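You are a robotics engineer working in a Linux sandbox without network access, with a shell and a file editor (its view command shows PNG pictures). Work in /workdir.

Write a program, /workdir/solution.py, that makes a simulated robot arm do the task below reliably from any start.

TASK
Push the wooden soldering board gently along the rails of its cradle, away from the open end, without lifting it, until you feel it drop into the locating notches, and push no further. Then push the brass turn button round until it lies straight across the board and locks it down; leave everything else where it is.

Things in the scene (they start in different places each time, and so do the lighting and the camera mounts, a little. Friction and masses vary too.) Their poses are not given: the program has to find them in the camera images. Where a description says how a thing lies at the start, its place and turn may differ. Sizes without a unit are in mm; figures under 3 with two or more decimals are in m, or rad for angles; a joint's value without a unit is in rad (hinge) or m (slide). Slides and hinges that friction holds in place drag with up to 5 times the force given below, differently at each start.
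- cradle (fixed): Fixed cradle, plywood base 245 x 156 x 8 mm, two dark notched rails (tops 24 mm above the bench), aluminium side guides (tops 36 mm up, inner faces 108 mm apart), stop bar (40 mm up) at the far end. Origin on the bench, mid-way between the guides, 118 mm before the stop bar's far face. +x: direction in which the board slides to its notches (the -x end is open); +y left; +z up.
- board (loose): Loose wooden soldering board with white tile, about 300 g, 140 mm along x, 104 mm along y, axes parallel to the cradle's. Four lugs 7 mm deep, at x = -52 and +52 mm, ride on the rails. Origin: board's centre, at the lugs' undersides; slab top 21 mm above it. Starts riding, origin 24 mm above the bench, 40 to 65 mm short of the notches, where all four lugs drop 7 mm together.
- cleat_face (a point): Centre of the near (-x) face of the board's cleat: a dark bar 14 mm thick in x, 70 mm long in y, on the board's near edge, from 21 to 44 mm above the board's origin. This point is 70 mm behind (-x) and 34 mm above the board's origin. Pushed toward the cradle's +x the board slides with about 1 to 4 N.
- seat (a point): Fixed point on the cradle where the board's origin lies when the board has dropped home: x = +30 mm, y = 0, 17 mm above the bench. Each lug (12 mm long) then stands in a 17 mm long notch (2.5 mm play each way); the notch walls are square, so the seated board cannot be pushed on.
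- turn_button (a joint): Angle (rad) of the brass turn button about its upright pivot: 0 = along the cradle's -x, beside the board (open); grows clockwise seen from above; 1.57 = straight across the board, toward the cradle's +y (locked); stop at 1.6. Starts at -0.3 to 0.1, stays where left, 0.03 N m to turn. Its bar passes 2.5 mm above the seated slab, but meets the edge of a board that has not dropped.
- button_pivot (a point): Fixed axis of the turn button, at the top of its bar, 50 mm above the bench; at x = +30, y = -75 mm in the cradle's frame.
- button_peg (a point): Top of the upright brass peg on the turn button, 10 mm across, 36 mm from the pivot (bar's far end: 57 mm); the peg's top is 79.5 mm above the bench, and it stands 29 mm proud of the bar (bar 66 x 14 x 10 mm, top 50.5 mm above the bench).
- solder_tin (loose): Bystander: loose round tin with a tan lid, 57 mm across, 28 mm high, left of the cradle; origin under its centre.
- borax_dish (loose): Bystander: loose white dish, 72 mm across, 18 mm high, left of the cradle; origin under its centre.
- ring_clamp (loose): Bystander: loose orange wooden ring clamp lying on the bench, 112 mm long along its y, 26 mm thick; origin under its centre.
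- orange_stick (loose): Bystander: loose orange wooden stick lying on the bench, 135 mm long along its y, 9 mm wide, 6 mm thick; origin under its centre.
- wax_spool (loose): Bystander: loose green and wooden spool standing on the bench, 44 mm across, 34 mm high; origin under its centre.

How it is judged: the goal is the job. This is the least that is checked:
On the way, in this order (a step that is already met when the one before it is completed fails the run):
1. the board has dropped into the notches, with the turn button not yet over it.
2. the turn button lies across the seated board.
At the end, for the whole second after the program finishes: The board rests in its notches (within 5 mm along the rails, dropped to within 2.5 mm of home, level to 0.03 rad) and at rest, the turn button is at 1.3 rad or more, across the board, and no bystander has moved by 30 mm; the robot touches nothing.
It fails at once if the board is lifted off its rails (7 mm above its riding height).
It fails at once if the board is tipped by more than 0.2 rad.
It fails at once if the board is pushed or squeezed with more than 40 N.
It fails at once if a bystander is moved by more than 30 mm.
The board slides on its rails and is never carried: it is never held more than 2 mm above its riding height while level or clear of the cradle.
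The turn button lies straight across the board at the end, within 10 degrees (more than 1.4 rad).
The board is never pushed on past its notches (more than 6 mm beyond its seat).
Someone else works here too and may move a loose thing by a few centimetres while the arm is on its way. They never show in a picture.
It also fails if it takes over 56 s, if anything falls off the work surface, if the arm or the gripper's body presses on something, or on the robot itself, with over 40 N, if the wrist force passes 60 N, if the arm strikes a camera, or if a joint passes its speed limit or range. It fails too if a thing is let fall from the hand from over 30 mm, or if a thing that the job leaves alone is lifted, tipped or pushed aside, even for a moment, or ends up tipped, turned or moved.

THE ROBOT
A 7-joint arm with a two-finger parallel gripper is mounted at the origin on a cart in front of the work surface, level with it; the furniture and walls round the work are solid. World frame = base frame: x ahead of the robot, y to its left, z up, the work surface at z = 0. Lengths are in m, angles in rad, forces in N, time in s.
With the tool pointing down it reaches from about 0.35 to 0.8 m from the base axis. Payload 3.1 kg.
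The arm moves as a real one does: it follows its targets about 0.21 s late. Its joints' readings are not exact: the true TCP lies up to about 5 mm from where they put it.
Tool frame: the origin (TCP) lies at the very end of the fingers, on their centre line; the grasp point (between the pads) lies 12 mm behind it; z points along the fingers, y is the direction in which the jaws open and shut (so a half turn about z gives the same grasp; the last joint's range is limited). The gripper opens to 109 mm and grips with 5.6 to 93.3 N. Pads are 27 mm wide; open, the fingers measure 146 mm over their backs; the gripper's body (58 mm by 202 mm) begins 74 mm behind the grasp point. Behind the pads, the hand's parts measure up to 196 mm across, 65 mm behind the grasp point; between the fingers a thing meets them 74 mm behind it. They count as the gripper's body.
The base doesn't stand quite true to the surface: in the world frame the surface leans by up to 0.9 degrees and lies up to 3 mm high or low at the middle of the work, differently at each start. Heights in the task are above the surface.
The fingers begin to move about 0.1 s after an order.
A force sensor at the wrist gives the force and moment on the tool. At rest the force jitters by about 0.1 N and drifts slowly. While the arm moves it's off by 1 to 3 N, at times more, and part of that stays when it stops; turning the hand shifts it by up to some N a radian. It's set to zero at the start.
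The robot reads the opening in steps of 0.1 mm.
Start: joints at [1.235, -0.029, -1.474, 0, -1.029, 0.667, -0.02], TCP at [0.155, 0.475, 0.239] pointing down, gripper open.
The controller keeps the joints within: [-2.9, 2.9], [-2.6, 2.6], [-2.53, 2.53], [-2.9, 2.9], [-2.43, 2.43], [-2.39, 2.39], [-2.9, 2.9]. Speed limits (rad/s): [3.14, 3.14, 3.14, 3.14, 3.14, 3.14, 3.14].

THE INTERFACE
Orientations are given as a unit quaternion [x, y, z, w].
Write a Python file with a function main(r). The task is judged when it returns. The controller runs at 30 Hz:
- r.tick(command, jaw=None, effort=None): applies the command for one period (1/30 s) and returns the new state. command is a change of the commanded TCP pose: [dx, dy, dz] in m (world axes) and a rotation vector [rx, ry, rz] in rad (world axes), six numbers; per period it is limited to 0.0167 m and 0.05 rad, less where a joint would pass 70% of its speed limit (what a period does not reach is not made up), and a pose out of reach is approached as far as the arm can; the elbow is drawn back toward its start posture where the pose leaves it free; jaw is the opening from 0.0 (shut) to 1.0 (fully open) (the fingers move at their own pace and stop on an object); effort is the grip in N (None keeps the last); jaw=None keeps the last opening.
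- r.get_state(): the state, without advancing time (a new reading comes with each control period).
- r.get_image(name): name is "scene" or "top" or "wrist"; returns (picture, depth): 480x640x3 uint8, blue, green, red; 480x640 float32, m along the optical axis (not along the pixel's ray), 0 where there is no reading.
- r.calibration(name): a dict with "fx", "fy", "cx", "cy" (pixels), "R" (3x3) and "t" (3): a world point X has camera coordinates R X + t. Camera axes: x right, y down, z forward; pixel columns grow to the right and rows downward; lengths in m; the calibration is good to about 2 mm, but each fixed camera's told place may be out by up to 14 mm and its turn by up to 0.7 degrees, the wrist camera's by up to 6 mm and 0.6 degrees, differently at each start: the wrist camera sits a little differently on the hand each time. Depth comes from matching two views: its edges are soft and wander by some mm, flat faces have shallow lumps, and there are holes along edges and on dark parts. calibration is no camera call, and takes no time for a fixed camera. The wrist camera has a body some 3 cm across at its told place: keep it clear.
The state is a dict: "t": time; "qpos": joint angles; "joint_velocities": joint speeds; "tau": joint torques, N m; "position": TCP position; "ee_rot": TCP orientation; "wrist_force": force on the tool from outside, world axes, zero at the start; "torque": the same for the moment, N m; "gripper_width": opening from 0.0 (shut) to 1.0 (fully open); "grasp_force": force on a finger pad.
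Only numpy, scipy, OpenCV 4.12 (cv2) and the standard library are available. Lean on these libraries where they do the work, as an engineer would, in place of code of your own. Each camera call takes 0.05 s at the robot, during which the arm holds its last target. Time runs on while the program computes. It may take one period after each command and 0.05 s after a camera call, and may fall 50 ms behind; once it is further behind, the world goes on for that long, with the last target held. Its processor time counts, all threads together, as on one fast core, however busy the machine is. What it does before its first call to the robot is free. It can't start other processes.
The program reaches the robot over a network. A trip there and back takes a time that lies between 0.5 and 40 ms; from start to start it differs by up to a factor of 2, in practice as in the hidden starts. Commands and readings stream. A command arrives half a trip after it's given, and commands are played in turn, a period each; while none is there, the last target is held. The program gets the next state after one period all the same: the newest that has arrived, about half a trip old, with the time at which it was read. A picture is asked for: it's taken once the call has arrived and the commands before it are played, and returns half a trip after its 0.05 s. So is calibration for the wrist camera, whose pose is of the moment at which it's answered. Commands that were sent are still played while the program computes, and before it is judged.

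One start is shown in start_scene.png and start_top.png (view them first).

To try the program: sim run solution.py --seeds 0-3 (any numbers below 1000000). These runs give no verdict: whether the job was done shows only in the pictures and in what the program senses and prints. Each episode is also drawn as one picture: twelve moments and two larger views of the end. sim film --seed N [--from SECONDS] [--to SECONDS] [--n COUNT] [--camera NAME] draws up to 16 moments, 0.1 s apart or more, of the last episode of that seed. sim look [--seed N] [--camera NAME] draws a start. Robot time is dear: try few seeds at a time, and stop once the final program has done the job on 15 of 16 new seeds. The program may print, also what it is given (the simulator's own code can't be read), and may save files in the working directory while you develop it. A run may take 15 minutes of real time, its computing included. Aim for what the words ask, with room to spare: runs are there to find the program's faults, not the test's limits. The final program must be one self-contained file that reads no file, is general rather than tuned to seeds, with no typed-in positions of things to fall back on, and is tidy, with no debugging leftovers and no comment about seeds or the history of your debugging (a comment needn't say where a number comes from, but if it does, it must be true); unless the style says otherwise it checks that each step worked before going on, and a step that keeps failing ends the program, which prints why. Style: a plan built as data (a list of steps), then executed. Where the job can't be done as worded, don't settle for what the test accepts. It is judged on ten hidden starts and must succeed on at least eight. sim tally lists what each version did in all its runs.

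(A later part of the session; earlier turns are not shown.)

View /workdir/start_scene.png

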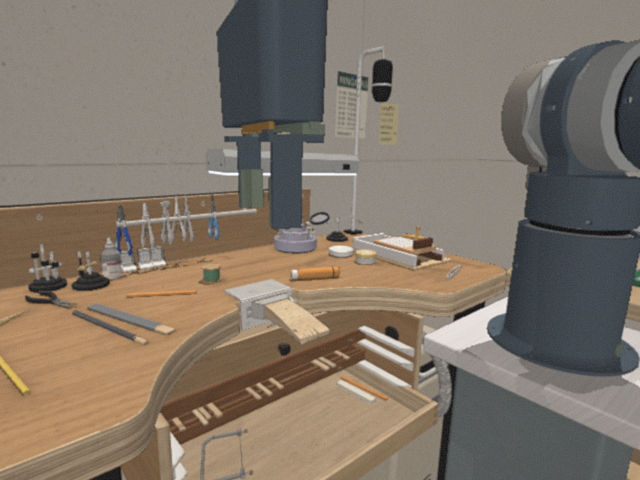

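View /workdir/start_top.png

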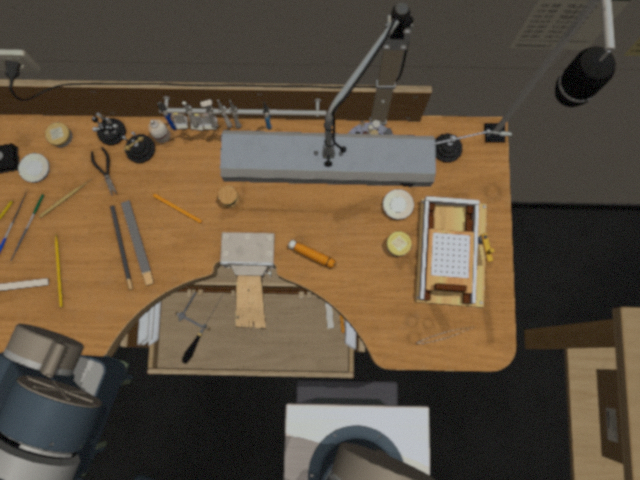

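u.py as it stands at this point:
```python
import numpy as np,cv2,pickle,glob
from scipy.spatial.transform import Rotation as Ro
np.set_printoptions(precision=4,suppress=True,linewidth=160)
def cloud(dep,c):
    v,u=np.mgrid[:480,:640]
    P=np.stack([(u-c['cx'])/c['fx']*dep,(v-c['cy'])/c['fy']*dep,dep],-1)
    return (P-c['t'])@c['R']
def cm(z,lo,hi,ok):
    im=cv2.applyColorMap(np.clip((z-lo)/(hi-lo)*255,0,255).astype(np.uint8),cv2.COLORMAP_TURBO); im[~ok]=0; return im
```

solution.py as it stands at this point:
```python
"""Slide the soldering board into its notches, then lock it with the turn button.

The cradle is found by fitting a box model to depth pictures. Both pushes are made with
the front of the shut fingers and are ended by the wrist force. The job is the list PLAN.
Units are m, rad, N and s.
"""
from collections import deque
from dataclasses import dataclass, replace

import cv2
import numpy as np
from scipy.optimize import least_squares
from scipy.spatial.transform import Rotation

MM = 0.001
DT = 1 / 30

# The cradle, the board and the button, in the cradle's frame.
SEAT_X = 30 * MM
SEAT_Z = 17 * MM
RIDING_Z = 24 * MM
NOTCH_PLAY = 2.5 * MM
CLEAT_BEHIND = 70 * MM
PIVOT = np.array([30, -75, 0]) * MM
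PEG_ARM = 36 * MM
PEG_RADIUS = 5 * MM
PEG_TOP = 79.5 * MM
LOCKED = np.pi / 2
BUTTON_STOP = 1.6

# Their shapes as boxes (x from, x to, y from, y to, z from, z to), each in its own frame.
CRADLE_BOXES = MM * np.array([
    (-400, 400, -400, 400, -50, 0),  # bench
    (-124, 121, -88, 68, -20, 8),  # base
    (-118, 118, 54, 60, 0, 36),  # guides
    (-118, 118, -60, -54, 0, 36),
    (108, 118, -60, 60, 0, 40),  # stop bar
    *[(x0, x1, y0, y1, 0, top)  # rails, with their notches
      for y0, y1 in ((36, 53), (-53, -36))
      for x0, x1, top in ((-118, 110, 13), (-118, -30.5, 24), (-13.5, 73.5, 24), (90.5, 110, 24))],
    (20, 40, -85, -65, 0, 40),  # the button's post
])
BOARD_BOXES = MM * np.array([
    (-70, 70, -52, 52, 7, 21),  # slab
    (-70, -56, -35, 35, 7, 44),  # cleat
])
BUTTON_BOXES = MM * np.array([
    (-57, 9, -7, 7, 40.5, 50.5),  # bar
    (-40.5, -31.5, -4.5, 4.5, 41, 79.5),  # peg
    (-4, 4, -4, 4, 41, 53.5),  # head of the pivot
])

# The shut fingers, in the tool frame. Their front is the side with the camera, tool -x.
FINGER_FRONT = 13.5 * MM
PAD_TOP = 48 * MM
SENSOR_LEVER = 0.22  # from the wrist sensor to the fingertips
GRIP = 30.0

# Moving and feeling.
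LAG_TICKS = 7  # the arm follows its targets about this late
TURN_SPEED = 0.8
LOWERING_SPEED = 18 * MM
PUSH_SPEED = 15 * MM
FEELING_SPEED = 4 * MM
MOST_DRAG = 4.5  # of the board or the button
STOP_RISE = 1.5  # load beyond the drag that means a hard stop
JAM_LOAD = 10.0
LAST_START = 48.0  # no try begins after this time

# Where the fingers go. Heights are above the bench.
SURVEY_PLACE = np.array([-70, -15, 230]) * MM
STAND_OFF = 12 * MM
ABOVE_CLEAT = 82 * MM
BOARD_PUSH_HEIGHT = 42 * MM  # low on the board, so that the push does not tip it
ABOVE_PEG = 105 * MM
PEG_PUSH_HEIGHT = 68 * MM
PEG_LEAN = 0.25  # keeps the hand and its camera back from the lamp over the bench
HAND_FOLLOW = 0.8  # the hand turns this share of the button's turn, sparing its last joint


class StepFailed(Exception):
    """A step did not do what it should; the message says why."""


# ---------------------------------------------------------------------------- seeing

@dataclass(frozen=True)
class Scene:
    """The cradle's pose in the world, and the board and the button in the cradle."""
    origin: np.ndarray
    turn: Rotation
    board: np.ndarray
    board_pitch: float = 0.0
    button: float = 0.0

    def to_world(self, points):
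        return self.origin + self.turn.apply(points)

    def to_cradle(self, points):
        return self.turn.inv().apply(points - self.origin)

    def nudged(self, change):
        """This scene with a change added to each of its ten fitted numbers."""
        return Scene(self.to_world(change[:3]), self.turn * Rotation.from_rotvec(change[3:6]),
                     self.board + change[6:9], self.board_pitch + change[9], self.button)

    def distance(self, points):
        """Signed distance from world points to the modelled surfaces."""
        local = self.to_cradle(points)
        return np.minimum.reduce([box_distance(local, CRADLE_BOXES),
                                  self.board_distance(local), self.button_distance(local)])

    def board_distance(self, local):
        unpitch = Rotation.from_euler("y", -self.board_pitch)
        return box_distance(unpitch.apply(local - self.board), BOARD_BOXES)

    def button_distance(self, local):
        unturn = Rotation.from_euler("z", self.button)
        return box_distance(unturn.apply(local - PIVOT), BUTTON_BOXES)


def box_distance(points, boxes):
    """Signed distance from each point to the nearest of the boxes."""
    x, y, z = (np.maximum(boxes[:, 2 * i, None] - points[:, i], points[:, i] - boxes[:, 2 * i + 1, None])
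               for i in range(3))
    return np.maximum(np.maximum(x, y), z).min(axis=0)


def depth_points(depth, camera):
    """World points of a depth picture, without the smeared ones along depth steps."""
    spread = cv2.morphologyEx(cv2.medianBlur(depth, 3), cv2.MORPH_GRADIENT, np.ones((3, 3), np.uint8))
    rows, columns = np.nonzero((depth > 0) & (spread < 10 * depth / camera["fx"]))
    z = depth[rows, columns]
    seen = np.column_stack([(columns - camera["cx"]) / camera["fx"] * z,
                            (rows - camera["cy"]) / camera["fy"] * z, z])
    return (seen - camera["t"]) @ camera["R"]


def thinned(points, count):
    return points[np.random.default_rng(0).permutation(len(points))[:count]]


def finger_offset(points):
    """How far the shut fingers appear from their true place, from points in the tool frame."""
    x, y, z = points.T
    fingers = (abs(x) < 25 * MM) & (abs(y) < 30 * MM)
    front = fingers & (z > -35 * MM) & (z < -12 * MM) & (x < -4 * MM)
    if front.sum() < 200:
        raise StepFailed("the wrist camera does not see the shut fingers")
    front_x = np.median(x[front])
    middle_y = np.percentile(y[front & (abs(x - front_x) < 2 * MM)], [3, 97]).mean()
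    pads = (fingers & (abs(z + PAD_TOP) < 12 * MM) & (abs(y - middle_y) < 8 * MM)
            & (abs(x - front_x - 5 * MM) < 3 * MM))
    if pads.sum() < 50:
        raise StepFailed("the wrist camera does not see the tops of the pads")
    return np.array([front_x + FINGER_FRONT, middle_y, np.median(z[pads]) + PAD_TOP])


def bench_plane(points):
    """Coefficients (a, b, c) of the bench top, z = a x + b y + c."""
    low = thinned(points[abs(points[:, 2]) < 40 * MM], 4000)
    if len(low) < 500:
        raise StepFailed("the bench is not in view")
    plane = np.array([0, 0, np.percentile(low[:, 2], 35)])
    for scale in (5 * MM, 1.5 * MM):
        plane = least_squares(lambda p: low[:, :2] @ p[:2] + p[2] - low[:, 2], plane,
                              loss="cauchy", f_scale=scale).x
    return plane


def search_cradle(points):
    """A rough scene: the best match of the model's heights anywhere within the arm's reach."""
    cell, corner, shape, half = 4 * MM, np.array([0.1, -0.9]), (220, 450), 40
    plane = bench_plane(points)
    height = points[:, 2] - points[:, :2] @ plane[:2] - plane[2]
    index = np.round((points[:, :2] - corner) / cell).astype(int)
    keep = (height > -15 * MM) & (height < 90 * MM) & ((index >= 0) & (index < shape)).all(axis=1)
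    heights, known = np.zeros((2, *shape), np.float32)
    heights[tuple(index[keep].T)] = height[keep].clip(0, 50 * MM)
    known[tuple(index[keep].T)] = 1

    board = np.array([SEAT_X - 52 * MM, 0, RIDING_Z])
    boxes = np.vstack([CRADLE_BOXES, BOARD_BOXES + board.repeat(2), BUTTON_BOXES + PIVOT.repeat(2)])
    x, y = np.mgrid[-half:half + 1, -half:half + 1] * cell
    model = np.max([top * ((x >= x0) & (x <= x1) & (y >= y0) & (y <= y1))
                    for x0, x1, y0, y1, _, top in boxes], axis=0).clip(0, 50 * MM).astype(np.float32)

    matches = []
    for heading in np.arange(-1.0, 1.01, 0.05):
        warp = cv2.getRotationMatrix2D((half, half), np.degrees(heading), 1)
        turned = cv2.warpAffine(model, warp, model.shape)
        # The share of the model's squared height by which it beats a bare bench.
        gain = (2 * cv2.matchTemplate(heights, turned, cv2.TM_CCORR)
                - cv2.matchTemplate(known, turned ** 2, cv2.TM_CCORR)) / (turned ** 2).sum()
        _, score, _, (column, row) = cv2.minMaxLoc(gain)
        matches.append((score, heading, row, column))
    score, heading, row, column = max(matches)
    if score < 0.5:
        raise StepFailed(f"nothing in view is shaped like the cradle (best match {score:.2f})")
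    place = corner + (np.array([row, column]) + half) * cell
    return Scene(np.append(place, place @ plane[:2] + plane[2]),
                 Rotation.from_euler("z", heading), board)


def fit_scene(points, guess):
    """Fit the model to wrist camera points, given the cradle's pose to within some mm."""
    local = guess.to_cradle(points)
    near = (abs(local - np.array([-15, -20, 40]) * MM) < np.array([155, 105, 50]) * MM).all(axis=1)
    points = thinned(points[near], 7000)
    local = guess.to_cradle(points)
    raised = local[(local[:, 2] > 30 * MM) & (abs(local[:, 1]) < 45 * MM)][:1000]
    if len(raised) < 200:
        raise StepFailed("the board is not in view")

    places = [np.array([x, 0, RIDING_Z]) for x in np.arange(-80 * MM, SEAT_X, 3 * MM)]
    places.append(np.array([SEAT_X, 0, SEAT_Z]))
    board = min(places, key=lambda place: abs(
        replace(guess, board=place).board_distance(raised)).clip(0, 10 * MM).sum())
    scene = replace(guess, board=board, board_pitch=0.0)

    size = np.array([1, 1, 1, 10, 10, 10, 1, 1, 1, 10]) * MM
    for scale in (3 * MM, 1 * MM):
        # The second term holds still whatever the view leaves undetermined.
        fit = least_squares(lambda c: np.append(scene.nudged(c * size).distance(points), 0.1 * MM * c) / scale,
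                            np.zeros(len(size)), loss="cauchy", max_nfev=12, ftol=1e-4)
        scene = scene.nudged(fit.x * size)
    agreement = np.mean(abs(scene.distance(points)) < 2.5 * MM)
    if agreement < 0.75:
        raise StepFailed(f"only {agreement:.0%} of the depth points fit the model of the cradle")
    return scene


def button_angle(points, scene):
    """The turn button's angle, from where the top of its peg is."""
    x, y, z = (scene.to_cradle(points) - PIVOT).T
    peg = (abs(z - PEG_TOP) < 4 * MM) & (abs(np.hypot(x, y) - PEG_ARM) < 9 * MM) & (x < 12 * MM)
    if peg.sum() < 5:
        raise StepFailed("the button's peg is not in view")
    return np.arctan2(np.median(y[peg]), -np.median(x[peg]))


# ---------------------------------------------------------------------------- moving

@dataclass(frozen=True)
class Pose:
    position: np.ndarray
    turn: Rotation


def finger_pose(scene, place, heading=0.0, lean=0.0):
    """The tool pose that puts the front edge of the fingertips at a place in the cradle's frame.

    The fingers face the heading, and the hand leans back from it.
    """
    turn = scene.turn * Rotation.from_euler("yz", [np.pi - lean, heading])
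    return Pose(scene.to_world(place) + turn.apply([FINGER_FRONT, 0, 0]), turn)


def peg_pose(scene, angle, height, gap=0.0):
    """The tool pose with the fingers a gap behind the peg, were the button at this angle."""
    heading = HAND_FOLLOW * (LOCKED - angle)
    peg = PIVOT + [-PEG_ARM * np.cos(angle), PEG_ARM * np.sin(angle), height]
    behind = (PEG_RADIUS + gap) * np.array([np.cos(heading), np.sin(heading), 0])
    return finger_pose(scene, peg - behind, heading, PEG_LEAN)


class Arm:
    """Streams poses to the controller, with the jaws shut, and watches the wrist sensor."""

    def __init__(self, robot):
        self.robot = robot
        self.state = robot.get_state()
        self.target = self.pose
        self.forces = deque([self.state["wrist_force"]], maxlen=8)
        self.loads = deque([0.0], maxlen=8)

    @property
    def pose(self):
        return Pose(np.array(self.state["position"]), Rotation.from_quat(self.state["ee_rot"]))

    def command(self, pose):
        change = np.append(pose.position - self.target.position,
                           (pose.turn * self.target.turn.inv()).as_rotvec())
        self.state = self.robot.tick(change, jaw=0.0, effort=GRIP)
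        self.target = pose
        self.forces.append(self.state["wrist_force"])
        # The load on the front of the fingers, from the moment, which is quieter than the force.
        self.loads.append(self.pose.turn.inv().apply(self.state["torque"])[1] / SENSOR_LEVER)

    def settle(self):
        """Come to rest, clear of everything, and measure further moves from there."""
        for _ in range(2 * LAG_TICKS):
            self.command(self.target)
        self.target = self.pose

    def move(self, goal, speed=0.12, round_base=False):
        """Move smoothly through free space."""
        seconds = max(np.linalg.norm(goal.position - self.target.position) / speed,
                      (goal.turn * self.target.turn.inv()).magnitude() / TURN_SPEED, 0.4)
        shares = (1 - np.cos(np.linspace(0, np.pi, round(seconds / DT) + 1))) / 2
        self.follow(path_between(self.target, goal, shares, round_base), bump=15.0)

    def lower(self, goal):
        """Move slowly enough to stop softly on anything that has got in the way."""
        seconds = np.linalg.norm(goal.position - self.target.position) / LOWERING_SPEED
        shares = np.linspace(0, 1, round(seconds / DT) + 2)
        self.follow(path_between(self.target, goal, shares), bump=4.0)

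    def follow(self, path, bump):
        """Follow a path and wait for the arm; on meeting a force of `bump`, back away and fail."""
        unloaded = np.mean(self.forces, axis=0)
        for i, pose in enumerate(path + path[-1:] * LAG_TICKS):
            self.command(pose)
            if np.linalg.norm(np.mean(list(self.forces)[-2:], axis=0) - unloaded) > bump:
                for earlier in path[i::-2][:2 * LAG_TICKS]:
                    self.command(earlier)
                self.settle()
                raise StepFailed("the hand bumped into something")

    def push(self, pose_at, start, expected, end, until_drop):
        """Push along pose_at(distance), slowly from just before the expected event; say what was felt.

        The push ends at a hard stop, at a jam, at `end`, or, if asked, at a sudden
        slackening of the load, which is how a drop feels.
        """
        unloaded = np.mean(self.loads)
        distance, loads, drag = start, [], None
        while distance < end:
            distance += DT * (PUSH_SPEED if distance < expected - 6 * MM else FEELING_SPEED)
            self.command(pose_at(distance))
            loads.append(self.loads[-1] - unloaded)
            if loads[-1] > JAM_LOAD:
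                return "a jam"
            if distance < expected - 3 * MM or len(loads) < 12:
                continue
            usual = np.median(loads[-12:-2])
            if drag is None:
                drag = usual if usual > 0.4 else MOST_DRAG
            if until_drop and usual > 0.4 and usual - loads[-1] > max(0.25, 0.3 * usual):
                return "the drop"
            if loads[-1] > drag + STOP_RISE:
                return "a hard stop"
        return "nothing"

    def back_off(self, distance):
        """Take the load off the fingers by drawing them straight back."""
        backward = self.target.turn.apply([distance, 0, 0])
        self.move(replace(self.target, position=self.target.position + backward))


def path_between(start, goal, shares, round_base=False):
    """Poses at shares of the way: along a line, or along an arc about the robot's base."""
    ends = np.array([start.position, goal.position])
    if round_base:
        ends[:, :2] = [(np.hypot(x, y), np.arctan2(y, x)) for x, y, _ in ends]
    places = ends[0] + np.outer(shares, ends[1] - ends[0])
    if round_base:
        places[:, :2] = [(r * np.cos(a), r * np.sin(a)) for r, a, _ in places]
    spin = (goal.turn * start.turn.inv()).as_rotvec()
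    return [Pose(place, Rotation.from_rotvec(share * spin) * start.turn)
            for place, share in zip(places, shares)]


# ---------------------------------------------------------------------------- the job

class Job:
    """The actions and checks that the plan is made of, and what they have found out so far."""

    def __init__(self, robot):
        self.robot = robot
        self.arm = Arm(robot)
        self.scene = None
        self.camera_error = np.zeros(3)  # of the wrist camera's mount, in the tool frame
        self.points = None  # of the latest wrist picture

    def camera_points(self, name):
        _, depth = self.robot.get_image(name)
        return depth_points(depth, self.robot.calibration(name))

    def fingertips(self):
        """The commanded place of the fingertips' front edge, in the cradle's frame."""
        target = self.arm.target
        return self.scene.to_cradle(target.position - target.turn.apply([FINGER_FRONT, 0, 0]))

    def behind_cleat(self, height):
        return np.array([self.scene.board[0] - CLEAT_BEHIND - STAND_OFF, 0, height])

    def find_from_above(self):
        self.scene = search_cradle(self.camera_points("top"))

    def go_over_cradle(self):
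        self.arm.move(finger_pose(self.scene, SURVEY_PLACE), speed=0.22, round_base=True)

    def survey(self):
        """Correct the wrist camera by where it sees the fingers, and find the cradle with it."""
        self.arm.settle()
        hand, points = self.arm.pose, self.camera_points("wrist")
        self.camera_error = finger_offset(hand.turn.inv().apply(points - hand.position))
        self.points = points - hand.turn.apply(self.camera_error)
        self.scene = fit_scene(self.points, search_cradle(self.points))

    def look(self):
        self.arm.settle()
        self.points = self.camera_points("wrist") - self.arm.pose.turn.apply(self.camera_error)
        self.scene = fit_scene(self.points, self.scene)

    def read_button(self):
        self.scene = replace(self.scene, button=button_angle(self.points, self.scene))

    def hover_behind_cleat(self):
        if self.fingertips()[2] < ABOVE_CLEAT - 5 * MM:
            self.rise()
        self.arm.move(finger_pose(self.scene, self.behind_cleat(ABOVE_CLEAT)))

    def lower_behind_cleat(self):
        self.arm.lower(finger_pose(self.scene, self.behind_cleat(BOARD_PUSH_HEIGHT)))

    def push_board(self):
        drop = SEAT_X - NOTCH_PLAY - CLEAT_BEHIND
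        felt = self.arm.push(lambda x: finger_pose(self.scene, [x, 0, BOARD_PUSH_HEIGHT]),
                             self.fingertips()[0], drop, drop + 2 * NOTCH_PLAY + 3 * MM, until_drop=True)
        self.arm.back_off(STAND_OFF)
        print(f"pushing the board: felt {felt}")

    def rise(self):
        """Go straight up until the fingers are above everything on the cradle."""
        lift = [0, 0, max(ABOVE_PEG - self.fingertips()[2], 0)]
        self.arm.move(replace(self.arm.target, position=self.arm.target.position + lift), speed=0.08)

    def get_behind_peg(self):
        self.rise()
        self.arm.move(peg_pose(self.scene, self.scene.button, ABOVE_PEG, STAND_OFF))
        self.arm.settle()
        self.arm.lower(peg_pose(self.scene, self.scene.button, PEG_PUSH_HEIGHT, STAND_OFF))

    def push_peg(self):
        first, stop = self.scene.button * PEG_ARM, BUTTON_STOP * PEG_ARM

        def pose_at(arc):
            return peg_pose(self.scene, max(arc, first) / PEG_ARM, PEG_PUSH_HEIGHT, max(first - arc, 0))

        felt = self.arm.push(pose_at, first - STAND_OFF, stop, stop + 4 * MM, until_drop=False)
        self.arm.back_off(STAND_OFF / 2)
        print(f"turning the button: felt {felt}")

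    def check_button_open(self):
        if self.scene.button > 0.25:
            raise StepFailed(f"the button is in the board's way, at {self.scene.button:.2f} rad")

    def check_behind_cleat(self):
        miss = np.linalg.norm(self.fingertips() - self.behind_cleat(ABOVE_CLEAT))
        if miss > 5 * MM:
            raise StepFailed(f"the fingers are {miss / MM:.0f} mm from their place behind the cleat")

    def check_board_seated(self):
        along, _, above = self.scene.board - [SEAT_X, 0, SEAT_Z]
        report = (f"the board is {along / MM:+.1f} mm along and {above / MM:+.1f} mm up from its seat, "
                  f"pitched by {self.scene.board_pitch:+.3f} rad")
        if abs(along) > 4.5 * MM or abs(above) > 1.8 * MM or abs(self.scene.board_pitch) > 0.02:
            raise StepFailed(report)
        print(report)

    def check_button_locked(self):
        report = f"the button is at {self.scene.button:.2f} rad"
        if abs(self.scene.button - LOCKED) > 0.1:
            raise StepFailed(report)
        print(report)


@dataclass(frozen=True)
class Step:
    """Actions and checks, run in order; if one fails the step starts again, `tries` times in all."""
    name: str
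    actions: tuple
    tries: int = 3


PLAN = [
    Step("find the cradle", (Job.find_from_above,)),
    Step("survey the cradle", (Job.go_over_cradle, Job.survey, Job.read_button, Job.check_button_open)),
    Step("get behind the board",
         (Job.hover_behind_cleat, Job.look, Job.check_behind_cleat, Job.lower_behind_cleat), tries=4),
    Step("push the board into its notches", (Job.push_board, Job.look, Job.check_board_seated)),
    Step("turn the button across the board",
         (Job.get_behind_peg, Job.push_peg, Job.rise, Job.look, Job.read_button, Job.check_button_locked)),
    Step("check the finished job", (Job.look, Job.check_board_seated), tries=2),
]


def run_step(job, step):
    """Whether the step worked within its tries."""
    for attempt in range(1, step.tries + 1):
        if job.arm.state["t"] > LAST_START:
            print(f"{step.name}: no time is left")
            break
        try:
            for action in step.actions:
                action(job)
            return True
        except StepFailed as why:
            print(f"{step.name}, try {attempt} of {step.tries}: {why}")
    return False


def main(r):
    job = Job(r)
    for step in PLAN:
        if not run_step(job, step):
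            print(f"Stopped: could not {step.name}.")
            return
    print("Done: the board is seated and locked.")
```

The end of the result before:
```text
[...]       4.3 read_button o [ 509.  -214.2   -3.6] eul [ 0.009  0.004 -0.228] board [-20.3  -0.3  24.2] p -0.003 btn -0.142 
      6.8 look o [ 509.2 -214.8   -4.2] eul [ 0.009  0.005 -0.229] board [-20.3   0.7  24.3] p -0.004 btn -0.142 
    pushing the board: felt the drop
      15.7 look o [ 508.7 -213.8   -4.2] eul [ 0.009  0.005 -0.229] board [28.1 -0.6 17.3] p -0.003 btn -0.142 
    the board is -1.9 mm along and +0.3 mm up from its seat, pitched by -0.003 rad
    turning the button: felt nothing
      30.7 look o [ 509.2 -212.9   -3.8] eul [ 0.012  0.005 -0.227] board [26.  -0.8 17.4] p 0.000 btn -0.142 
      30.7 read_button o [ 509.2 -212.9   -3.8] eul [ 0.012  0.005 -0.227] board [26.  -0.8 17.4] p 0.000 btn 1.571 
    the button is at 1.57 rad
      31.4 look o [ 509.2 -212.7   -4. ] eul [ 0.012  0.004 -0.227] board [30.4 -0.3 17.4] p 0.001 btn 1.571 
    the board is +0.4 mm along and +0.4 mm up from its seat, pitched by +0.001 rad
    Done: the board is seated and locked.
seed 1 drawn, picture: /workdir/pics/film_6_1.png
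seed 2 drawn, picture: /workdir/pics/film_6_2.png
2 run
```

```bash
cd /workdir; cat > a4.py <<'E'
from u import *
import sys
from solution import *
f=sorted(glob.glob('data/d_*'))[int(sys.argv[1])]
log,im,scs=pickle.load(open(f,'rb'));o,q=scs['push_peg'];R=Ro.from_quat(q).inv()
rows=[(t,c,s) for t,c,s in log if t=='push_peg']
for i,(t,c,s) in enumerate(rows):
  H=Ro.from_quat(s['ee_rot']);p=R.apply(s['position']+H.apply([-FINGER_FRONT-.005,0,0])-o)-PIVOT
  if i%6==0 or (i>len(rows)-75 and i%2==0): print(round(s['t'],2),round(np.arctan2(p[1],-p[0]),3),round(np.hypot(*p[:2])*1000,1),H.inv().apply(s['wrist_force']).round(2),(H.inv().apply(s['torque'])/.22).round(2),s['qpos'][6].round(2))
cv2.imwrite('m.png',np.hstack([im[-3][1][0],im[-1][1][0]]))
E
python3 a4.py -2;python3 a4.py -1
```

View /workdir/pics/film_6_1.png

```text
21.81 -0.417 41.8 [ 0.48 -0.12  0.02] [-0.04  1.92 -0.02] -1.99
22.01 -0.408 41.2 [ 0.69 -0.83 -0.47] [ 0.03  1.94 -0.04] -1.99
22.21 -0.346 39.8 [ 0.05  0.03 -0.4 ] [-0.03  1.94  0.01] -1.99
22.41 -0.288 38.1 [ 0.8  -0.51 -0.66] [-0.02  1.9  -0.04] -1.98
22.61 -0.213 36.9 [ 1.15 -0.4  -0.17] [ 0.02  1.89 -0.01] -1.98
22.81 -0.133 36.0 [ 0.46 -0.19  0.04] [ 0.03  1.93 -0.01] -1.96
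23.01 -0.092 35.6 [ 4.87 -0.42  0.66] [0.81 6.1  0.09] -1.9
23.21 0.001 35.9 [ 3.81 -1.46  1.25] [0.91 5.93 0.1 ] -1.84
23.41 0.083 36.1 [ 4.01 -1.2   1.57] [0.83 6.06 0.03] -1.78
23.61 0.169 36.3 [ 3.68 -1.35  1.2 ] [0.68 6.16 0.08] -1.71
23.81 0.254 36.6 [ 4.92 -1.07  0.56] [0.53 6.24 0.05] -1.65
24.01 0.338 36.8 [ 5.13 -1.09  2.  ] [0.44 6.22 0.05] -1.58
24.21 0.425 37.1 [ 4.31 -1.14  0.69] [0.27 6.37 0.03] -1.51
24.41 0.527 37.5 [ 5.19 -0.38  1.49] [0.07 6.35 0.02] -1.43
24.61 0.608 37.8 [ 4.54 -0.93  2.06] [0.46 6.25 0.05] -1.36
24.81 0.688 38.2 [ 4.37 -0.78  1.78] [0.89 5.97 0.06] -1.28
25.01 0.766 38.4 [ 4.22 -0.01  1.74] [0.92 5.97 0.05] -1.2
25.21 0.843 38.7 [ 4.25 -0.92  1.63] [0.92 5.92 0.03] -1.12
25.41 0.918 38.8 [ 4.69 -0.43  0.96] [0.87 5.87 0.05] -1.04
25.61 0.992 39.1 [ 4.46 -0.94  0.41] [0.75 5.78 0.02] -0.95
25.81 1.065 39.2 [ 4.31 -0.73  0.13] [0.61 5.72 0.03] -0.87
26.01 1.139 39.4 [ 4.01 -0.83 -0.36] [0.44 5.66 0.05] -0.78
26.21 1.21 39.5 [ 4.66 -0.27 -0.73] [ 0.16  5.61 -0.03] -0.68
26.41 1.281 39.6 [ 4.1  -0.12 -1.21] [-0.2   5.57 -0.02] -0.59
26.61 1.345 39.6 [ 4.47  0.44 -0.97] [-0.85  5.77 -0.07] -0.52
26.81 1.387 39.2 [ 5.55  2.69 -2.52] [-4.04  6.44 -0.24] -0.48
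27.01 1.409 39.2 [ 5.67  3.76 -2.17] [-4.26  6.31 -0.26] -0.46
27.07 1.417 39.2 [ 5.3   3.8  -2.32] [-4.39  6.27 -0.29] -0.45
27.14 1.424 39.2 [ 5.42  3.65 -2.06] [-4.35  6.25 -0.27] -0.44
27.21 1.43 39.2 [ 4.73  3.76 -2.25] [-4.47  6.27 -0.24] -0.43
27.27 1.438 39.2 [ 5.28  3.84 -2.46] [-4.62  6.26 -0.32] -0.42
27.34 1.445 39.3 [ 5.64  3.83 -2.87] [-4.66  6.23 -0.27] -0.41
27.41 1.452 39.3 [ 5.6   3.59 -2.98] [-4.66  6.32 -0.28] -0.4
27.48 1.458 39.3 [ 5.17  3.52 -2.35] [-4.76  6.29 -0.32] -0.4
27.54 1.465 39.2 [ 5.14  3.81 -2.67] [-4.75  6.34 -0.29] -0.39
27.61 1.471 39.3 [ 5.51  3.29 -2.44] [-4.8   6.37 -0.3 ] -0.38
27.68 1.478 39.2 [ 4.89  3.92 -2.5 ] [-4.87  6.4  -0.3 ] -0.37
27.74 1.484 39.3 [ 5.25  4.74 -2.76] [-4.87  6.4  -0.3 ] -0.36
27.81 1.489 39.3 [ 5.15  3.55 -2.42] [-4.9   6.47 -0.34] -0.35
27.88 1.496 39.3 [ 5.53  3.62 -2.43] [-4.98  6.45 -0.28] -0.34
27.94 1.502 39.3 [ 5.59  4.44 -2.16] [-4.96  6.48 -0.32] -0.34
28.01 1.508 39.3 [ 4.93  4.29 -2.04] [-4.93  6.52 -0.28] -0.33
28.07 1.513 39.3 [ 5.23  4.26 -2.21] [-4.92  6.53 -0.32] -0.32
28.14 1.519 39.3 [ 5.21  3.93 -1.97] [-4.98  6.57 -0.26] -0.31
28.21 1.525 39.3 [ 5.19  4.   -2.38] [-5.02  6.54 -0.33] -0.3
28.27 1.531 39.3 [ 5.09  3.63 -2.91] [-4.98  6.42 -0.3 ] -0.29
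28.34 1.538 39.3 [ 4.95  4.02 -3.26] [-5.09  6.34 -0.33] -0.28
28.41 1.544 39.2 [ 5.04  4.03 -2.91] [-4.57  6.12 -0.31] -0.28
28.48 1.551 39.1 [ 4.46  4.11 -2.73] [-4.67  6.2  -0.26] -0.27
28.54 1.558 39.1 [ 4.7   4.27 -2.96] [-4.83  6.18 -0.27] -0.26
28.61 1.565 39.1 [ 4.8   4.19 -2.49] [-4.87  6.18 -0.34] -0.25
28.68 1.572 39.1 [ 4.15  4.05 -2.94] [-5.02  6.2  -0.28] -0.24
28.74 1.579 39.1 [ 4.56  4.47 -3.11] [-5.06  6.23 -0.3 ] -0.23
28.81 1.586 39.0 [ 4.2   4.22 -2.93] [-4.91  6.24 -0.29] -0.22
28.88 1.593 39.0 [ 4.87  4.41 -2.82] [-4.86  6.23 -0.29] -0.22
28.94 1.6 39.1 [ 5.1   4.25 -2.61] [-4.85  6.16 -0.34] -0.21
29.01 1.603 39.1 [ 4.88  4.04 -2.48] [-4.78  6.15 -0.34] -0.2
29.07 1.606 39.0 [ 4.81  4.16 -2.39] [-5.07  6.32 -0.33] -0.2
29.14 1.605 38.7 [ 4.32  2.68 -2.18] [-3.66  5.72 -0.27] -0.2
29.21 1.6 38.3 [ 3.49  0.98 -1.29] [-2.48  4.71 -0.18] -0.2
29.27 1.598 38.0 [ 2.87  0.69 -0.04] [-1.87  4.12 -0.17] -0.2
29.34 1.594 37.5 [ 2.37  0.67 -0.02] [-1.26  3.62 -0.14] -0.2
29.41 1.592 37.1 [ 2.24  0.33 -0.28] [-1.1   3.22 -0.17] -0.2
29.48 1.591 36.7 [ 1.48  0.27 -0.7 ] [-0.93  2.89 -0.11] -0.2
21.59 -0.325 41.7 [-0.21 -0.38  0.14] [ 0.1   1.83 -0.04] -2.1
21.79 -0.317 41.2 [-0.36 -0.62 -0.09] [ 0.19  1.89 -0.1 ] -2.1
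21.99 -0.258 39.5 [ 0.45 -0.03  0.28] [ 0.17  1.85 -0.05] -2.1
22.19 -0.191 38.0 [-0.13 -0.2   0.37] [ 0.12  1.85 -0.05] -2.1
22.39 -0.116 36.9 [-0.19 -0.35  0.14] [ 0.14  1.86 -0.04] -2.09
22.59 -0.034 36.0 [-0.85 -0.76 -0.25] [ 0.14  1.91 -0.02] -2.07
22.79 0.015 35.6 [ 4.82 -0.14  1.11] [0.24 6.91 0.01] -2.02
22.99 0.122 36.0 [ 4.34 -0.91  1.01] [0.36 6.71 0.05] -1.96
23.19 0.206 36.1 [ 4.55 -1.11  1.82] [0.42 6.74 0.01] -1.9
23.39 0.284 36.3 [ 4.99 -0.17  2.01] [0.57 6.72 0.04] -1.83
23.59 0.346 36.4 [ 5.09 -0.63  1.88] [0.97 6.74 0.05] -1.77
23.79 0.429 36.6 [ 5.34 -1.36  2.19] [0.96 6.76 0.05] -1.7
23.99 0.513 36.8 [ 3.55 -0.3   2.99] [0.9  6.81 0.1 ] -1.63
24.19 0.596 37.0 [ 5.15 -0.79  1.83] [0.93 6.83 0.11] -1.57
24.39 0.685 37.2 [ 6.16 -0.61  3.15] [0.88 6.91 0.08] -1.49
24.59 0.785 37.6 [ 5.91 -0.35  2.9 ] [0.77 6.83 0.12] -1.42
24.79 0.864 37.8 [ 5.12 -1.01  3.54] [1.11 6.74 0.08] -1.35
24.99 0.943 38.1 [ 4.84 -1.95  2.82] [1.5  6.35 0.07] -1.27
25.19 1.021 38.3 [ 4.92 -1.6   1.87] [1.63 6.29 0.15] -1.19
25.39 1.097 38.4 [ 5.95 -0.9   1.62] [1.74 6.19 0.11] -1.11
25.59 1.172 38.6 [ 5.39 -1.15  1.67] [1.82 6.11 0.13] -1.02
25.79 1.247 38.7 [ 5.95 -1.2   1.84] [1.8  6.01 0.14] -0.94
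25.99 1.321 38.8 [ 5.83 -1.59  0.42] [1.78 5.91 0.11] -0.85
26.19 1.381 38.8 [ 5.67 -0.05  0.58] [0.53 6.05 0.07] -0.79
26.39 1.429 38.5 [ 6.05  3.38 -2.63] [-3.22  5.96 -0.19] -0.76
26.59 1.454 38.5 [ 5.95  3.84 -2.71] [-3.3   5.8  -0.19] -0.73
26.66 1.462 38.5 [ 5.54  3.36 -3.49] [-3.37  5.84 -0.19] -0.72
26.73 1.469 38.5 [ 5.93  3.4  -3.56] [-3.36  5.8  -0.19] -0.71
26.79 1.476 38.5 [ 5.9   3.42 -3.51] [-3.38  5.82 -0.2 ] -0.71
26.86 1.483 38.5 [ 5.83  3.47 -3.57] [-3.39  5.8  -0.24] -0.7
26.93 1.489 38.6 [ 5.51  3.58 -3.68] [-3.3   5.85 -0.21] -0.69
26.99 1.496 38.5 [ 5.62  3.64 -3.19] [-3.29  5.79 -0.21] -0.68
27.06 1.503 38.6 [ 5.68  3.91 -3.32] [-3.33  5.8  -0.16] -0.67
27.12 1.51 38.5 [ 5.76  3.03 -3.67] [-3.37  5.76 -0.19] -0.67
27.19 1.517 38.5 [ 5.76  3.39 -2.98] [-3.39  5.79 -0.2 ] -0.66
27.26 1.524 38.6 [ 5.79  3.27 -3.26] [-3.37  5.79 -0.19] -0.65
27.32 1.531 38.6 [ 5.69  3.24 -3.25] [-3.38  5.8  -0.21] -0.64
27.39 1.538 38.6 [ 5.81  3.94 -3.26] [-3.43  5.8  -0.17] -0.63
27.46 1.545 38.6 [ 6.2   3.59 -2.78] [-3.43  5.75 -0.22] -0.62
27.52 1.552 38.6 [ 5.86  3.15 -3.4 ] [-3.42  5.76 -0.17] -0.62
27.59 1.559 38.6 [ 5.69  3.56 -3.23] [-3.47  5.78 -0.22] -0.61
27.66 1.566 38.6 [ 5.85  3.14 -2.89] [-3.27  5.81 -0.17] -0.6
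27.73 1.572 38.6 [ 5.64  3.52 -3.23] [-3.42  5.82 -0.21] -0.59
27.79 1.58 38.6 [ 5.97  3.46 -3.74] [-3.45  5.82 -0.18] -0.58
27.86 1.587 38.6 [ 5.65  3.74 -3.19] [-3.4   5.78 -0.2 ] -0.57
27.93 1.594 38.6 [ 6.02  3.57 -3.33] [-3.46  5.74 -0.23] -0.57
27.99 1.6 38.6 [ 5.65  3.75 -3.08] [-3.47  5.75 -0.19] -0.56
28.06 1.607 38.6 [ 5.78  3.51 -3.11] [-3.47  5.76 -0.2 ] -0.55
28.12 1.615 38.6 [ 5.25  3.63 -3.38] [-3.5   5.74 -0.16] -0.54
28.19 1.622 38.6 [ 5.75  3.67 -3.06] [-3.55  5.74 -0.18] -0.53
28.26 1.629 38.6 [ 5.77  3.23 -3.12] [-3.54  5.72 -0.21] -0.52
28.32 1.636 38.6 [ 5.48  2.98 -2.89] [-3.36  5.72 -0.18] -0.52
28.39 1.642 38.6 [ 5.45  2.83 -3.09] [-3.52  5.76 -0.23] -0.51
28.46 1.646 38.6 [ 6.17  2.9  -3.7 ] [-3.23  6.21 -0.21] -0.5
28.52 1.646 38.6 [ 6.32  2.82 -4.31] [-3.04  6.5  -0.18] -0.49
28.59 1.646 38.6 [ 6.28  2.95 -4.11] [-3.15  6.24 -0.21] -0.49
28.66 1.644 38.5 [ 5.59  2.96 -3.36] [-3.2  5.6 -0.2] -0.49
28.73 1.641 38.5 [ 5.22  2.54 -2.59] [-2.63  4.85 -0.15] -0.49
28.79 1.636 38.3 [ 3.67  2.7  -1.46] [-2.45  4.07 -0.15] -0.49
28.86 1.63 37.2 [ 2.94  1.27 -0.65] [-0.96  3.02 -0.07] -0.49
28.93 1.626 36.1 [ 2.42  0.5  -0.43] [-0.23  2.4  -0.04] -0.49
28.99 1.619 35.6 [ 1.56  0.36 -0.3 ] [-0.01  1.87 -0.05] -0.49
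```

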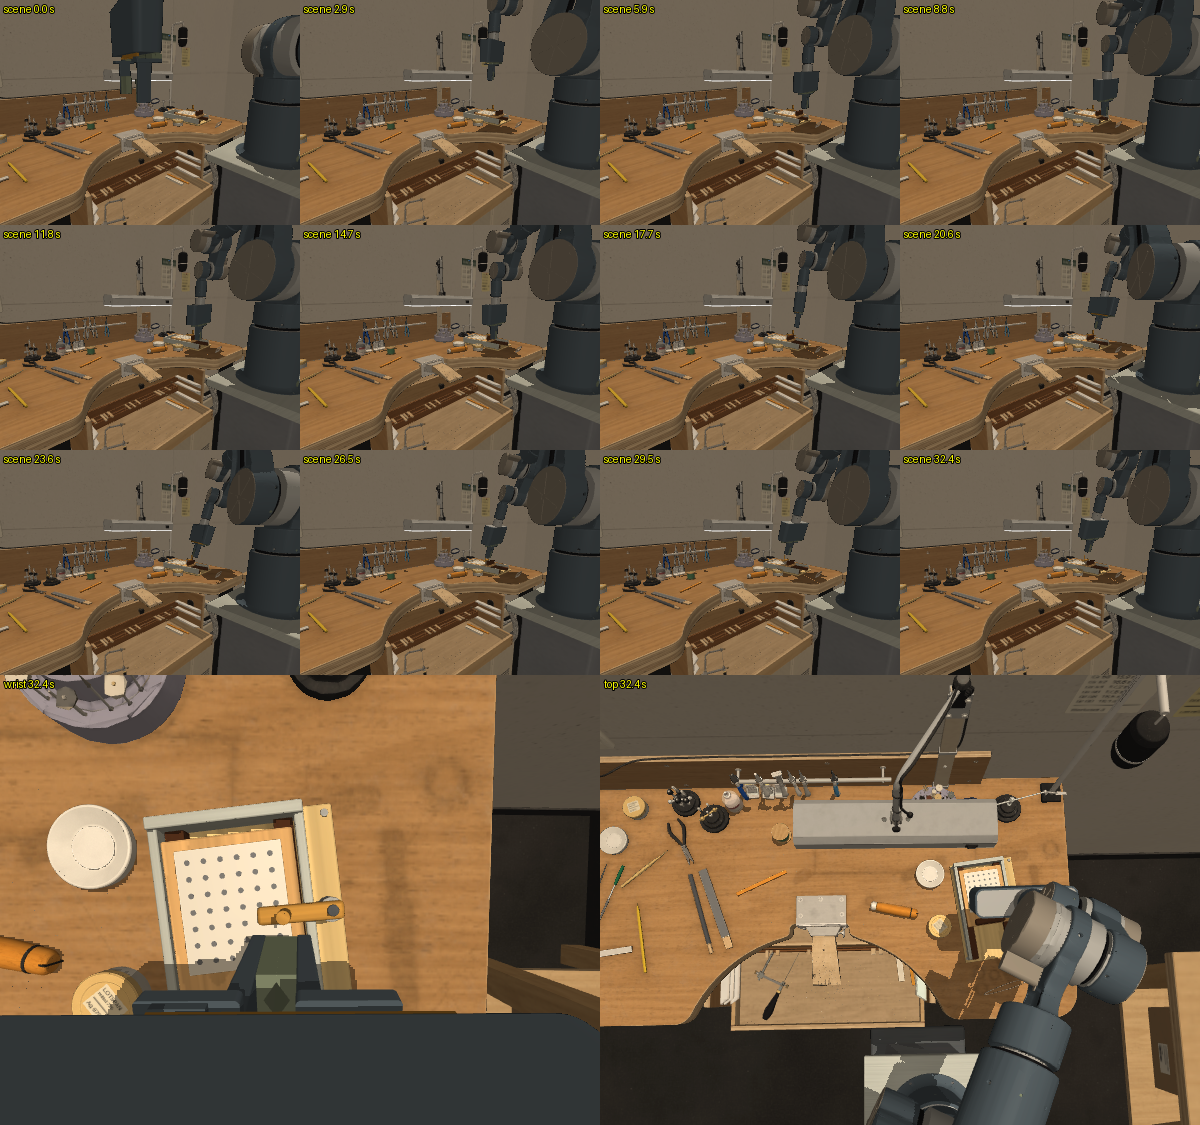

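```bash
cd /workdir; python3 - <<'E'
s=open('solution.py').read()
def rep(a,b):
    global s
    assert s.count(a)==1,a
    s=s.replace(a,b)
rep("MOST_DRAG = 4.5 ","MOST_DRAG = 5.5 ")
rep("JAM_LOAD = 10.0\n","JAM_LOAD = 10.0\nOVERTRAVEL = 8 * MM  # allowed past an expected stop, since the arm gives under load\n")
rep("stop + 4 * MM","stop + OVERTRAVEL")
rep("""self.fingertips()[0], drop, drop + 2 * NOTCH_PLAY + 3 * MM, until_drop=True)""","""self.fingertips()[0], drop, wall + OVERTRAVEL, until_drop=True)""")
rep("        drop = SEAT_X - NOTCH_PLAY - CLEAT_BEHIND\n","        drop, wall = SEAT_X - CLEAT_BEHIND - NOTCH_PLAY, SEAT_X - CLEAT_BEHIND + NOTCH_PLAY\n")
rep("path[i::-2][:2 * LAG_TICKS]","path[i::-1][:3 * LAG_TICKS]")
rep('''    def back_off(self, distance):
        """Take the load off the fingers by drawing them straight back."""
        backward = self.target.turn.apply([distance, 0, 0])
        self.move(replace(self.target, position=self.target.position + backward))
''','''    def shift(self, offset, speed=0.12):
        self.move(replace(self.target, position=self.target.position + offset), speed)

    def back_off(self):
        """Take the load off the fingers by drawing them back, on the level."""
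        self.shift(self.target.turn.apply([STAND_OFF, 0, 0]) * [1, 1, 0])
''')
rep("self.arm.back_off(STAND_OFF)\n","self.arm.back_off()\n")
rep("self.arm.back_off(STAND_OFF / 2)\n","self.arm.back_off()\n")
rep('''        lift = [0, 0, max(ABOVE_PEG - self.fingertips()[2], 0)]
        self.arm.move(replace(self.arm.target, position=self.arm.target.position + lift), speed=0.08)
''','''        self.arm.shift([0, 0, max(ABOVE_PEG - self.fingertips()[2], 0)], speed=0.08)
''')
rep('''    def check_button_open''','''    def withdraw(self):
        """Go to where the wrist camera sees both the cleat and the button."""
        self.rise()
        self.arm.move(finger_pose(self.scene, self.behind_cleat(ABOVE_PEG) + [-STAND_OFF, 0, 0]))

    def check_button_open''')
rep("(Job.get_behind_peg, Job.push_peg, Job.rise, Job.look, Job.read_button, Job.check_button_locked)),","(Job.get_behind_peg, Job.push_peg, Job.withdraw, Job.look, Job.read_button, Job.check_button_locked)),")
rep("Job.lower_behind_cleat), tries=4","Job.lower_behind_cleat), tries=5")
open('solution.py','w').write(s)
E
cat solution.py dev_tail.py > dev.py; rm data/d_*; sim run dev.py --seeds 4-9 | grep -v read_button
```

```text
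seed 4: ran (34.46 s, 0.83 s of it while the program computed)
  peaks (forces smoothed over 0.04 s; joint_speed as a share of its limit): {'wrist_N': 6.81, 'joint_speed': 0.47}
  printed:
      0.0 find_from_above o [ 540.  -184.    -7.5] eul [0.   0.   0.05] board [-22.   0.  24.] p 0.000 btn 0.000 
      4.3 survey o [ 556.  -182.9    2.7] eul [0.004 0.017 0.069] board [-31.7   0.7  24.2] p -0.004 btn 0.000 [ 0.5 -1.3  6.8]
      6.5 look o [ 557.5 -184.     2.3] eul [0.005 0.017 0.063] board [-33.    1.   24.3] p -0.004 btn -0.162 
    pushing the board: felt the drop
      16.3 look o [ 556.4 -183.6    2.5] eul [0.004 0.016 0.066] board [28.3 -0.2 17.3] p -0.003 btn -0.162 
    the board is -1.7 mm along and +0.3 mm up from its seat, pitched by -0.003 rad
    turning the button: felt a hard stop
      32.3 look o [ 556.5 -183.     2.6] eul [0.004 0.016 0.07 ] board [28.2 -0.1 17.3] p -0.003 btn -0.162 
    the button is at 1.59 rad
      33.0 look o [ 557.6 -183.1    2.5] eul [0.004 0.017 0.065] board [27.2 -0.1 17.4] p -0.004 btn 1.595 
    the board is -2.8 mm along and +0.4 mm up from its seat, pitched by -0.004 rad
    Done: the board is seated and locked.
seed 5: ran (34.49 s, 0.81 s of it while the program computed)
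  peaks (forces smoothed over 0.04 s; joint_speed as a share of its limit): {'wrist_N': 9.22, 'joint_speed': 0.52}
  printed:
      0.0 find_from_above o [ 496.  -192.    -7.1] eul [ 0.   0.  -0.2] board [-22.   0.  24.] p 0.000 btn 0.000 
      4.2 survey o [ 498.2 -188.6   -4. ] eul [ 0.015  0.007 -0.186] board [-26.5   0.   24.2] p -0.001 btn 0.000 [-2.7 -2.9  4.6]
      6.5 look o [ 498.3 -190.    -4.7] eul [ 0.015  0.008 -0.185] board [-27.3   0.9  24.4] p -0.005 btn 0.021 
    pushing the board: felt the drop
      15.8 look o [ 497.2 -188.8   -4.6] eul [ 0.015  0.007 -0.184] board [28.7  0.8 17.4] p -0.005 btn 0.021 
    the board is -1.3 mm along and +0.4 mm up from its seat, pitched by -0.005 rad
    turning the button: felt nothing
      32.4 look o [ 498.4 -188.8   -4.4] eul [ 0.015  0.007 -0.184] board [27.4 -0.2 17.3] p -0.005 btn 0.021 
    the button is at 1.57 rad
      33.0 look o [ 498.5 -188.8   -4.5] eul [ 0.015  0.008 -0.182] board [27.3  0.1 17.4] p -0.005 btn 1.567 
    the board is -2.7 mm along and +0.4 mm up from its seat, pitched by -0.005 rad
    Done: the board is seated and locked.
seed 6: ran (33.54 s, 0.78 s of it while the program computed)
  peaks (forces smoothed over 0.04 s; joint_speed as a share of its limit): {'wrist_N': 6.11, 'joint_speed': 0.5}
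  printed:
      0.0 find_from_above o [ 524.  -180.    11.1] eul [ 0.    0.   -0.05] board [-22.   0.  24.] p 0.000 btn 0.000 
      4.2 survey o [ 515.4 -173.4    1. ] eul [ 0.009  0.019 -0.077] board [-21.3   0.4  24.3] p -0.001 btn 0.000 [ 1.9 -3.4 -1.9]
      6.7 look o [ 516.4 -175.1    0.7] eul [ 0.009  0.019 -0.082] board [-22.1   1.8  24.4] p -0.004 btn -0.116 
    pushing the board: felt the drop
      15.7 look o [ 516.1 -174.6    1. ] eul [ 0.008  0.019 -0.078] board [28.   0.3 17.4] p -0.003 btn -0.116 
    the board is -2.0 mm along and +0.4 mm up from its seat, pitched by -0.003 rad
    turning the button: felt a hard stop
      31.4 look o [ 515.3 -174.     0.9] eul [ 0.009  0.019 -0.077] board [28.4 -0.3 17.4] p -0.003 btn -0.116 
    the button is at 1.61 rad
      32.1 look o [ 516.1 -174.2    0.9] eul [ 0.009  0.019 -0.078] board [27.7  0.1 17.4] p -0.004 btn 1.610 
    the board is -2.3 mm along and +0.4 mm up from its seat, pitched by -0.004 rad
    Done: the board is seated and locked.
seed 7: ran (34.64 s, 0.83 s of it while the program computed)
  peaks (forces smoothed over 0.04 s; joint_speed as a share of its limit): {'wrist_N': 5.8, 'joint_speed': 0.46}
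  printed:
      0.0 find_from_above o [ 536. -248.    2.] eul [0.   0.   0.05] board [-22.   0.  24.] p 0.000 btn 0.000 
      4.5 survey o [ 526.7 -244.3   -3.3] eul [0.015 0.003 0.022] board [-29.4  -0.4  24.3] p -0.002 btn 0.000 [ 1.7 -0.1  0.7]
      7.0 look o [ 528.5 -244.6   -3.9] eul [0.015 0.003 0.023] board [-30.4  -0.5  24.3] p -0.004 btn -0.200 
    pushing the board: felt the drop
      16.6 look o [ 528.6 -244.3   -3.6] eul [0.015 0.003 0.02 ] board [27.  -1.  17.4] p -0.004 btn -0.200 
    the board is -3.0 mm along and +0.4 mm up from its seat, pitched by -0.004 rad
    turning the button: felt a hard stop
      32.5 look o [ 527.1 -243.7   -3.5] eul [0.014 0.002 0.025] board [28.1  0.3 17.4] p -0.003 btn -0.200 
    the button is at 1.60 rad
      33.1 look o [ 527.8 -244.1   -3.5] eul [0.014 0.003 0.023] board [27.5  0.1 17.4] p -0.004 btn 1.597 
    the board is -2.5 mm along and +0.4 mm up from its seat, pitched by -0.004 rad
    Done: the board is seated and locked.
seed 8: ran (33.87 s, 0.75 s of it while the program computed)
  peaks (forces smoothed over 0.04 s; joint_speed as a share of its limit): {'wrist_N': 10.92, 'joint_speed': 0.5}
  printed:
      0.0 find_from_above o [ 520.  -108.     9.1] eul [0.   0.   0.05] board [-22.   0.  24.] p 0.000 btn 0.000 
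      3.9 survey o [ 513.4 -100.2   -1.3] eul [-0.002  0.012  0.052] board [-13.7   0.2  24.4] p -0.003 btn 0.000 [3.2 0.4 1.3]
      6.3 look o [ 514.4 -100.3   -1.1] eul [-0.003  0.012  0.043] board [-14.6  -0.3  24.4] p -0.003 btn -0.212 
    pushing the board: felt the drop
      14.5 look o [512.9 -99.2  -0.8] eul [-0.003  0.012  0.048] board [28.  -1.  17.4] p -0.004 btn -0.212 
    the board is -2.0 mm along and +0.4 mm up from its seat, pitched by -0.004 rad
    turning the button: felt nothing
      31.7 look o [511.8 -99.3  -1. ] eul [-0.003  0.012  0.051] board [29.3 -0.1 17.5] p -0.004 btn -0.212 
    the button is at 1.61 rad
      32.4 look o [512.5 -99.5  -1. ] eul [-0.003  0.012  0.049] board [28.3 -1.  17.5] p -0.004 btn 1.615 
    the board is -1.7 mm along and +0.5 mm up from its seat, pitched by -0.004 rad
    Done: the board is seated and locked.
seed 9: ran (34.54 s, 0.75 s of it while the program computed)
  peaks (forces smoothed over 0.04 s; joint_speed as a share of its limit): {'wrist_N': 9.33, 'joint_speed': 0.48}
  printed:
      0.0 find_from_above o [ 536.  -204.     4.7] eul [0.   0.   0.05] board [-22.   0.  24.] p 0.000 btn 0.000 
      4.3 survey o [ 5.211e+02 -2.057e+02  4.000e-01] eul [-0.002  0.008  0.023] board [-24.5   0.4  24.3] p -0.002 btn 0.000 [ 1.2 -3.9  0.8]
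      6.8 look o [ 520.7 -206.5    0.7] eul [-0.003  0.008  0.018] board [-25.    1.6  24.4] p -0.003 btn -0.086 
    pushing the board: felt the drop
      15.8 look o [ 5.196e+02 -2.059e+02  4.000e-01] eul [-0.003  0.009  0.019] board [28.   0.2 17.5] p -0.004 btn -0.086 
    the board is -2.0 mm along and +0.5 mm up from its seat, pitched by -0.004 rad
    turning the button: felt a hard stop
      32.4 look o [ 5.201e+02 -2.055e+02  5.000e-01] eul [-0.003  0.009  0.024] board [28.  -0.1 17.4] p -0.005 btn -0.086 
    the button is at 1.59 rad
      33.1 look o [ 5.204e+02 -2.056e+02  5.000e-01] eul [-0.003  0.009  0.022] board [27.9 -0.1 17.5] p -0.004 btn 1.593 
    the board is -2.1 mm along and +0.5 mm up from its seat, pitched by -0.004 rad
    Done: the board is seated and locked.
seed 4 drawn, picture: /workdir/pics/film_12_4.png
seed 5 drawn, picture: /workdir/pics/film_12_5.png
seed 6 drawn, picture: /workdir/pics/film_12_6.png
seed 7 drawn, picture: /workdir/pics/film_12_7.png
seed 8 drawn, picture: /workdir/pics/film_12_8.png
seed 9 drawn, picture: /workdir/pics/film_12_9.png
6 run
```

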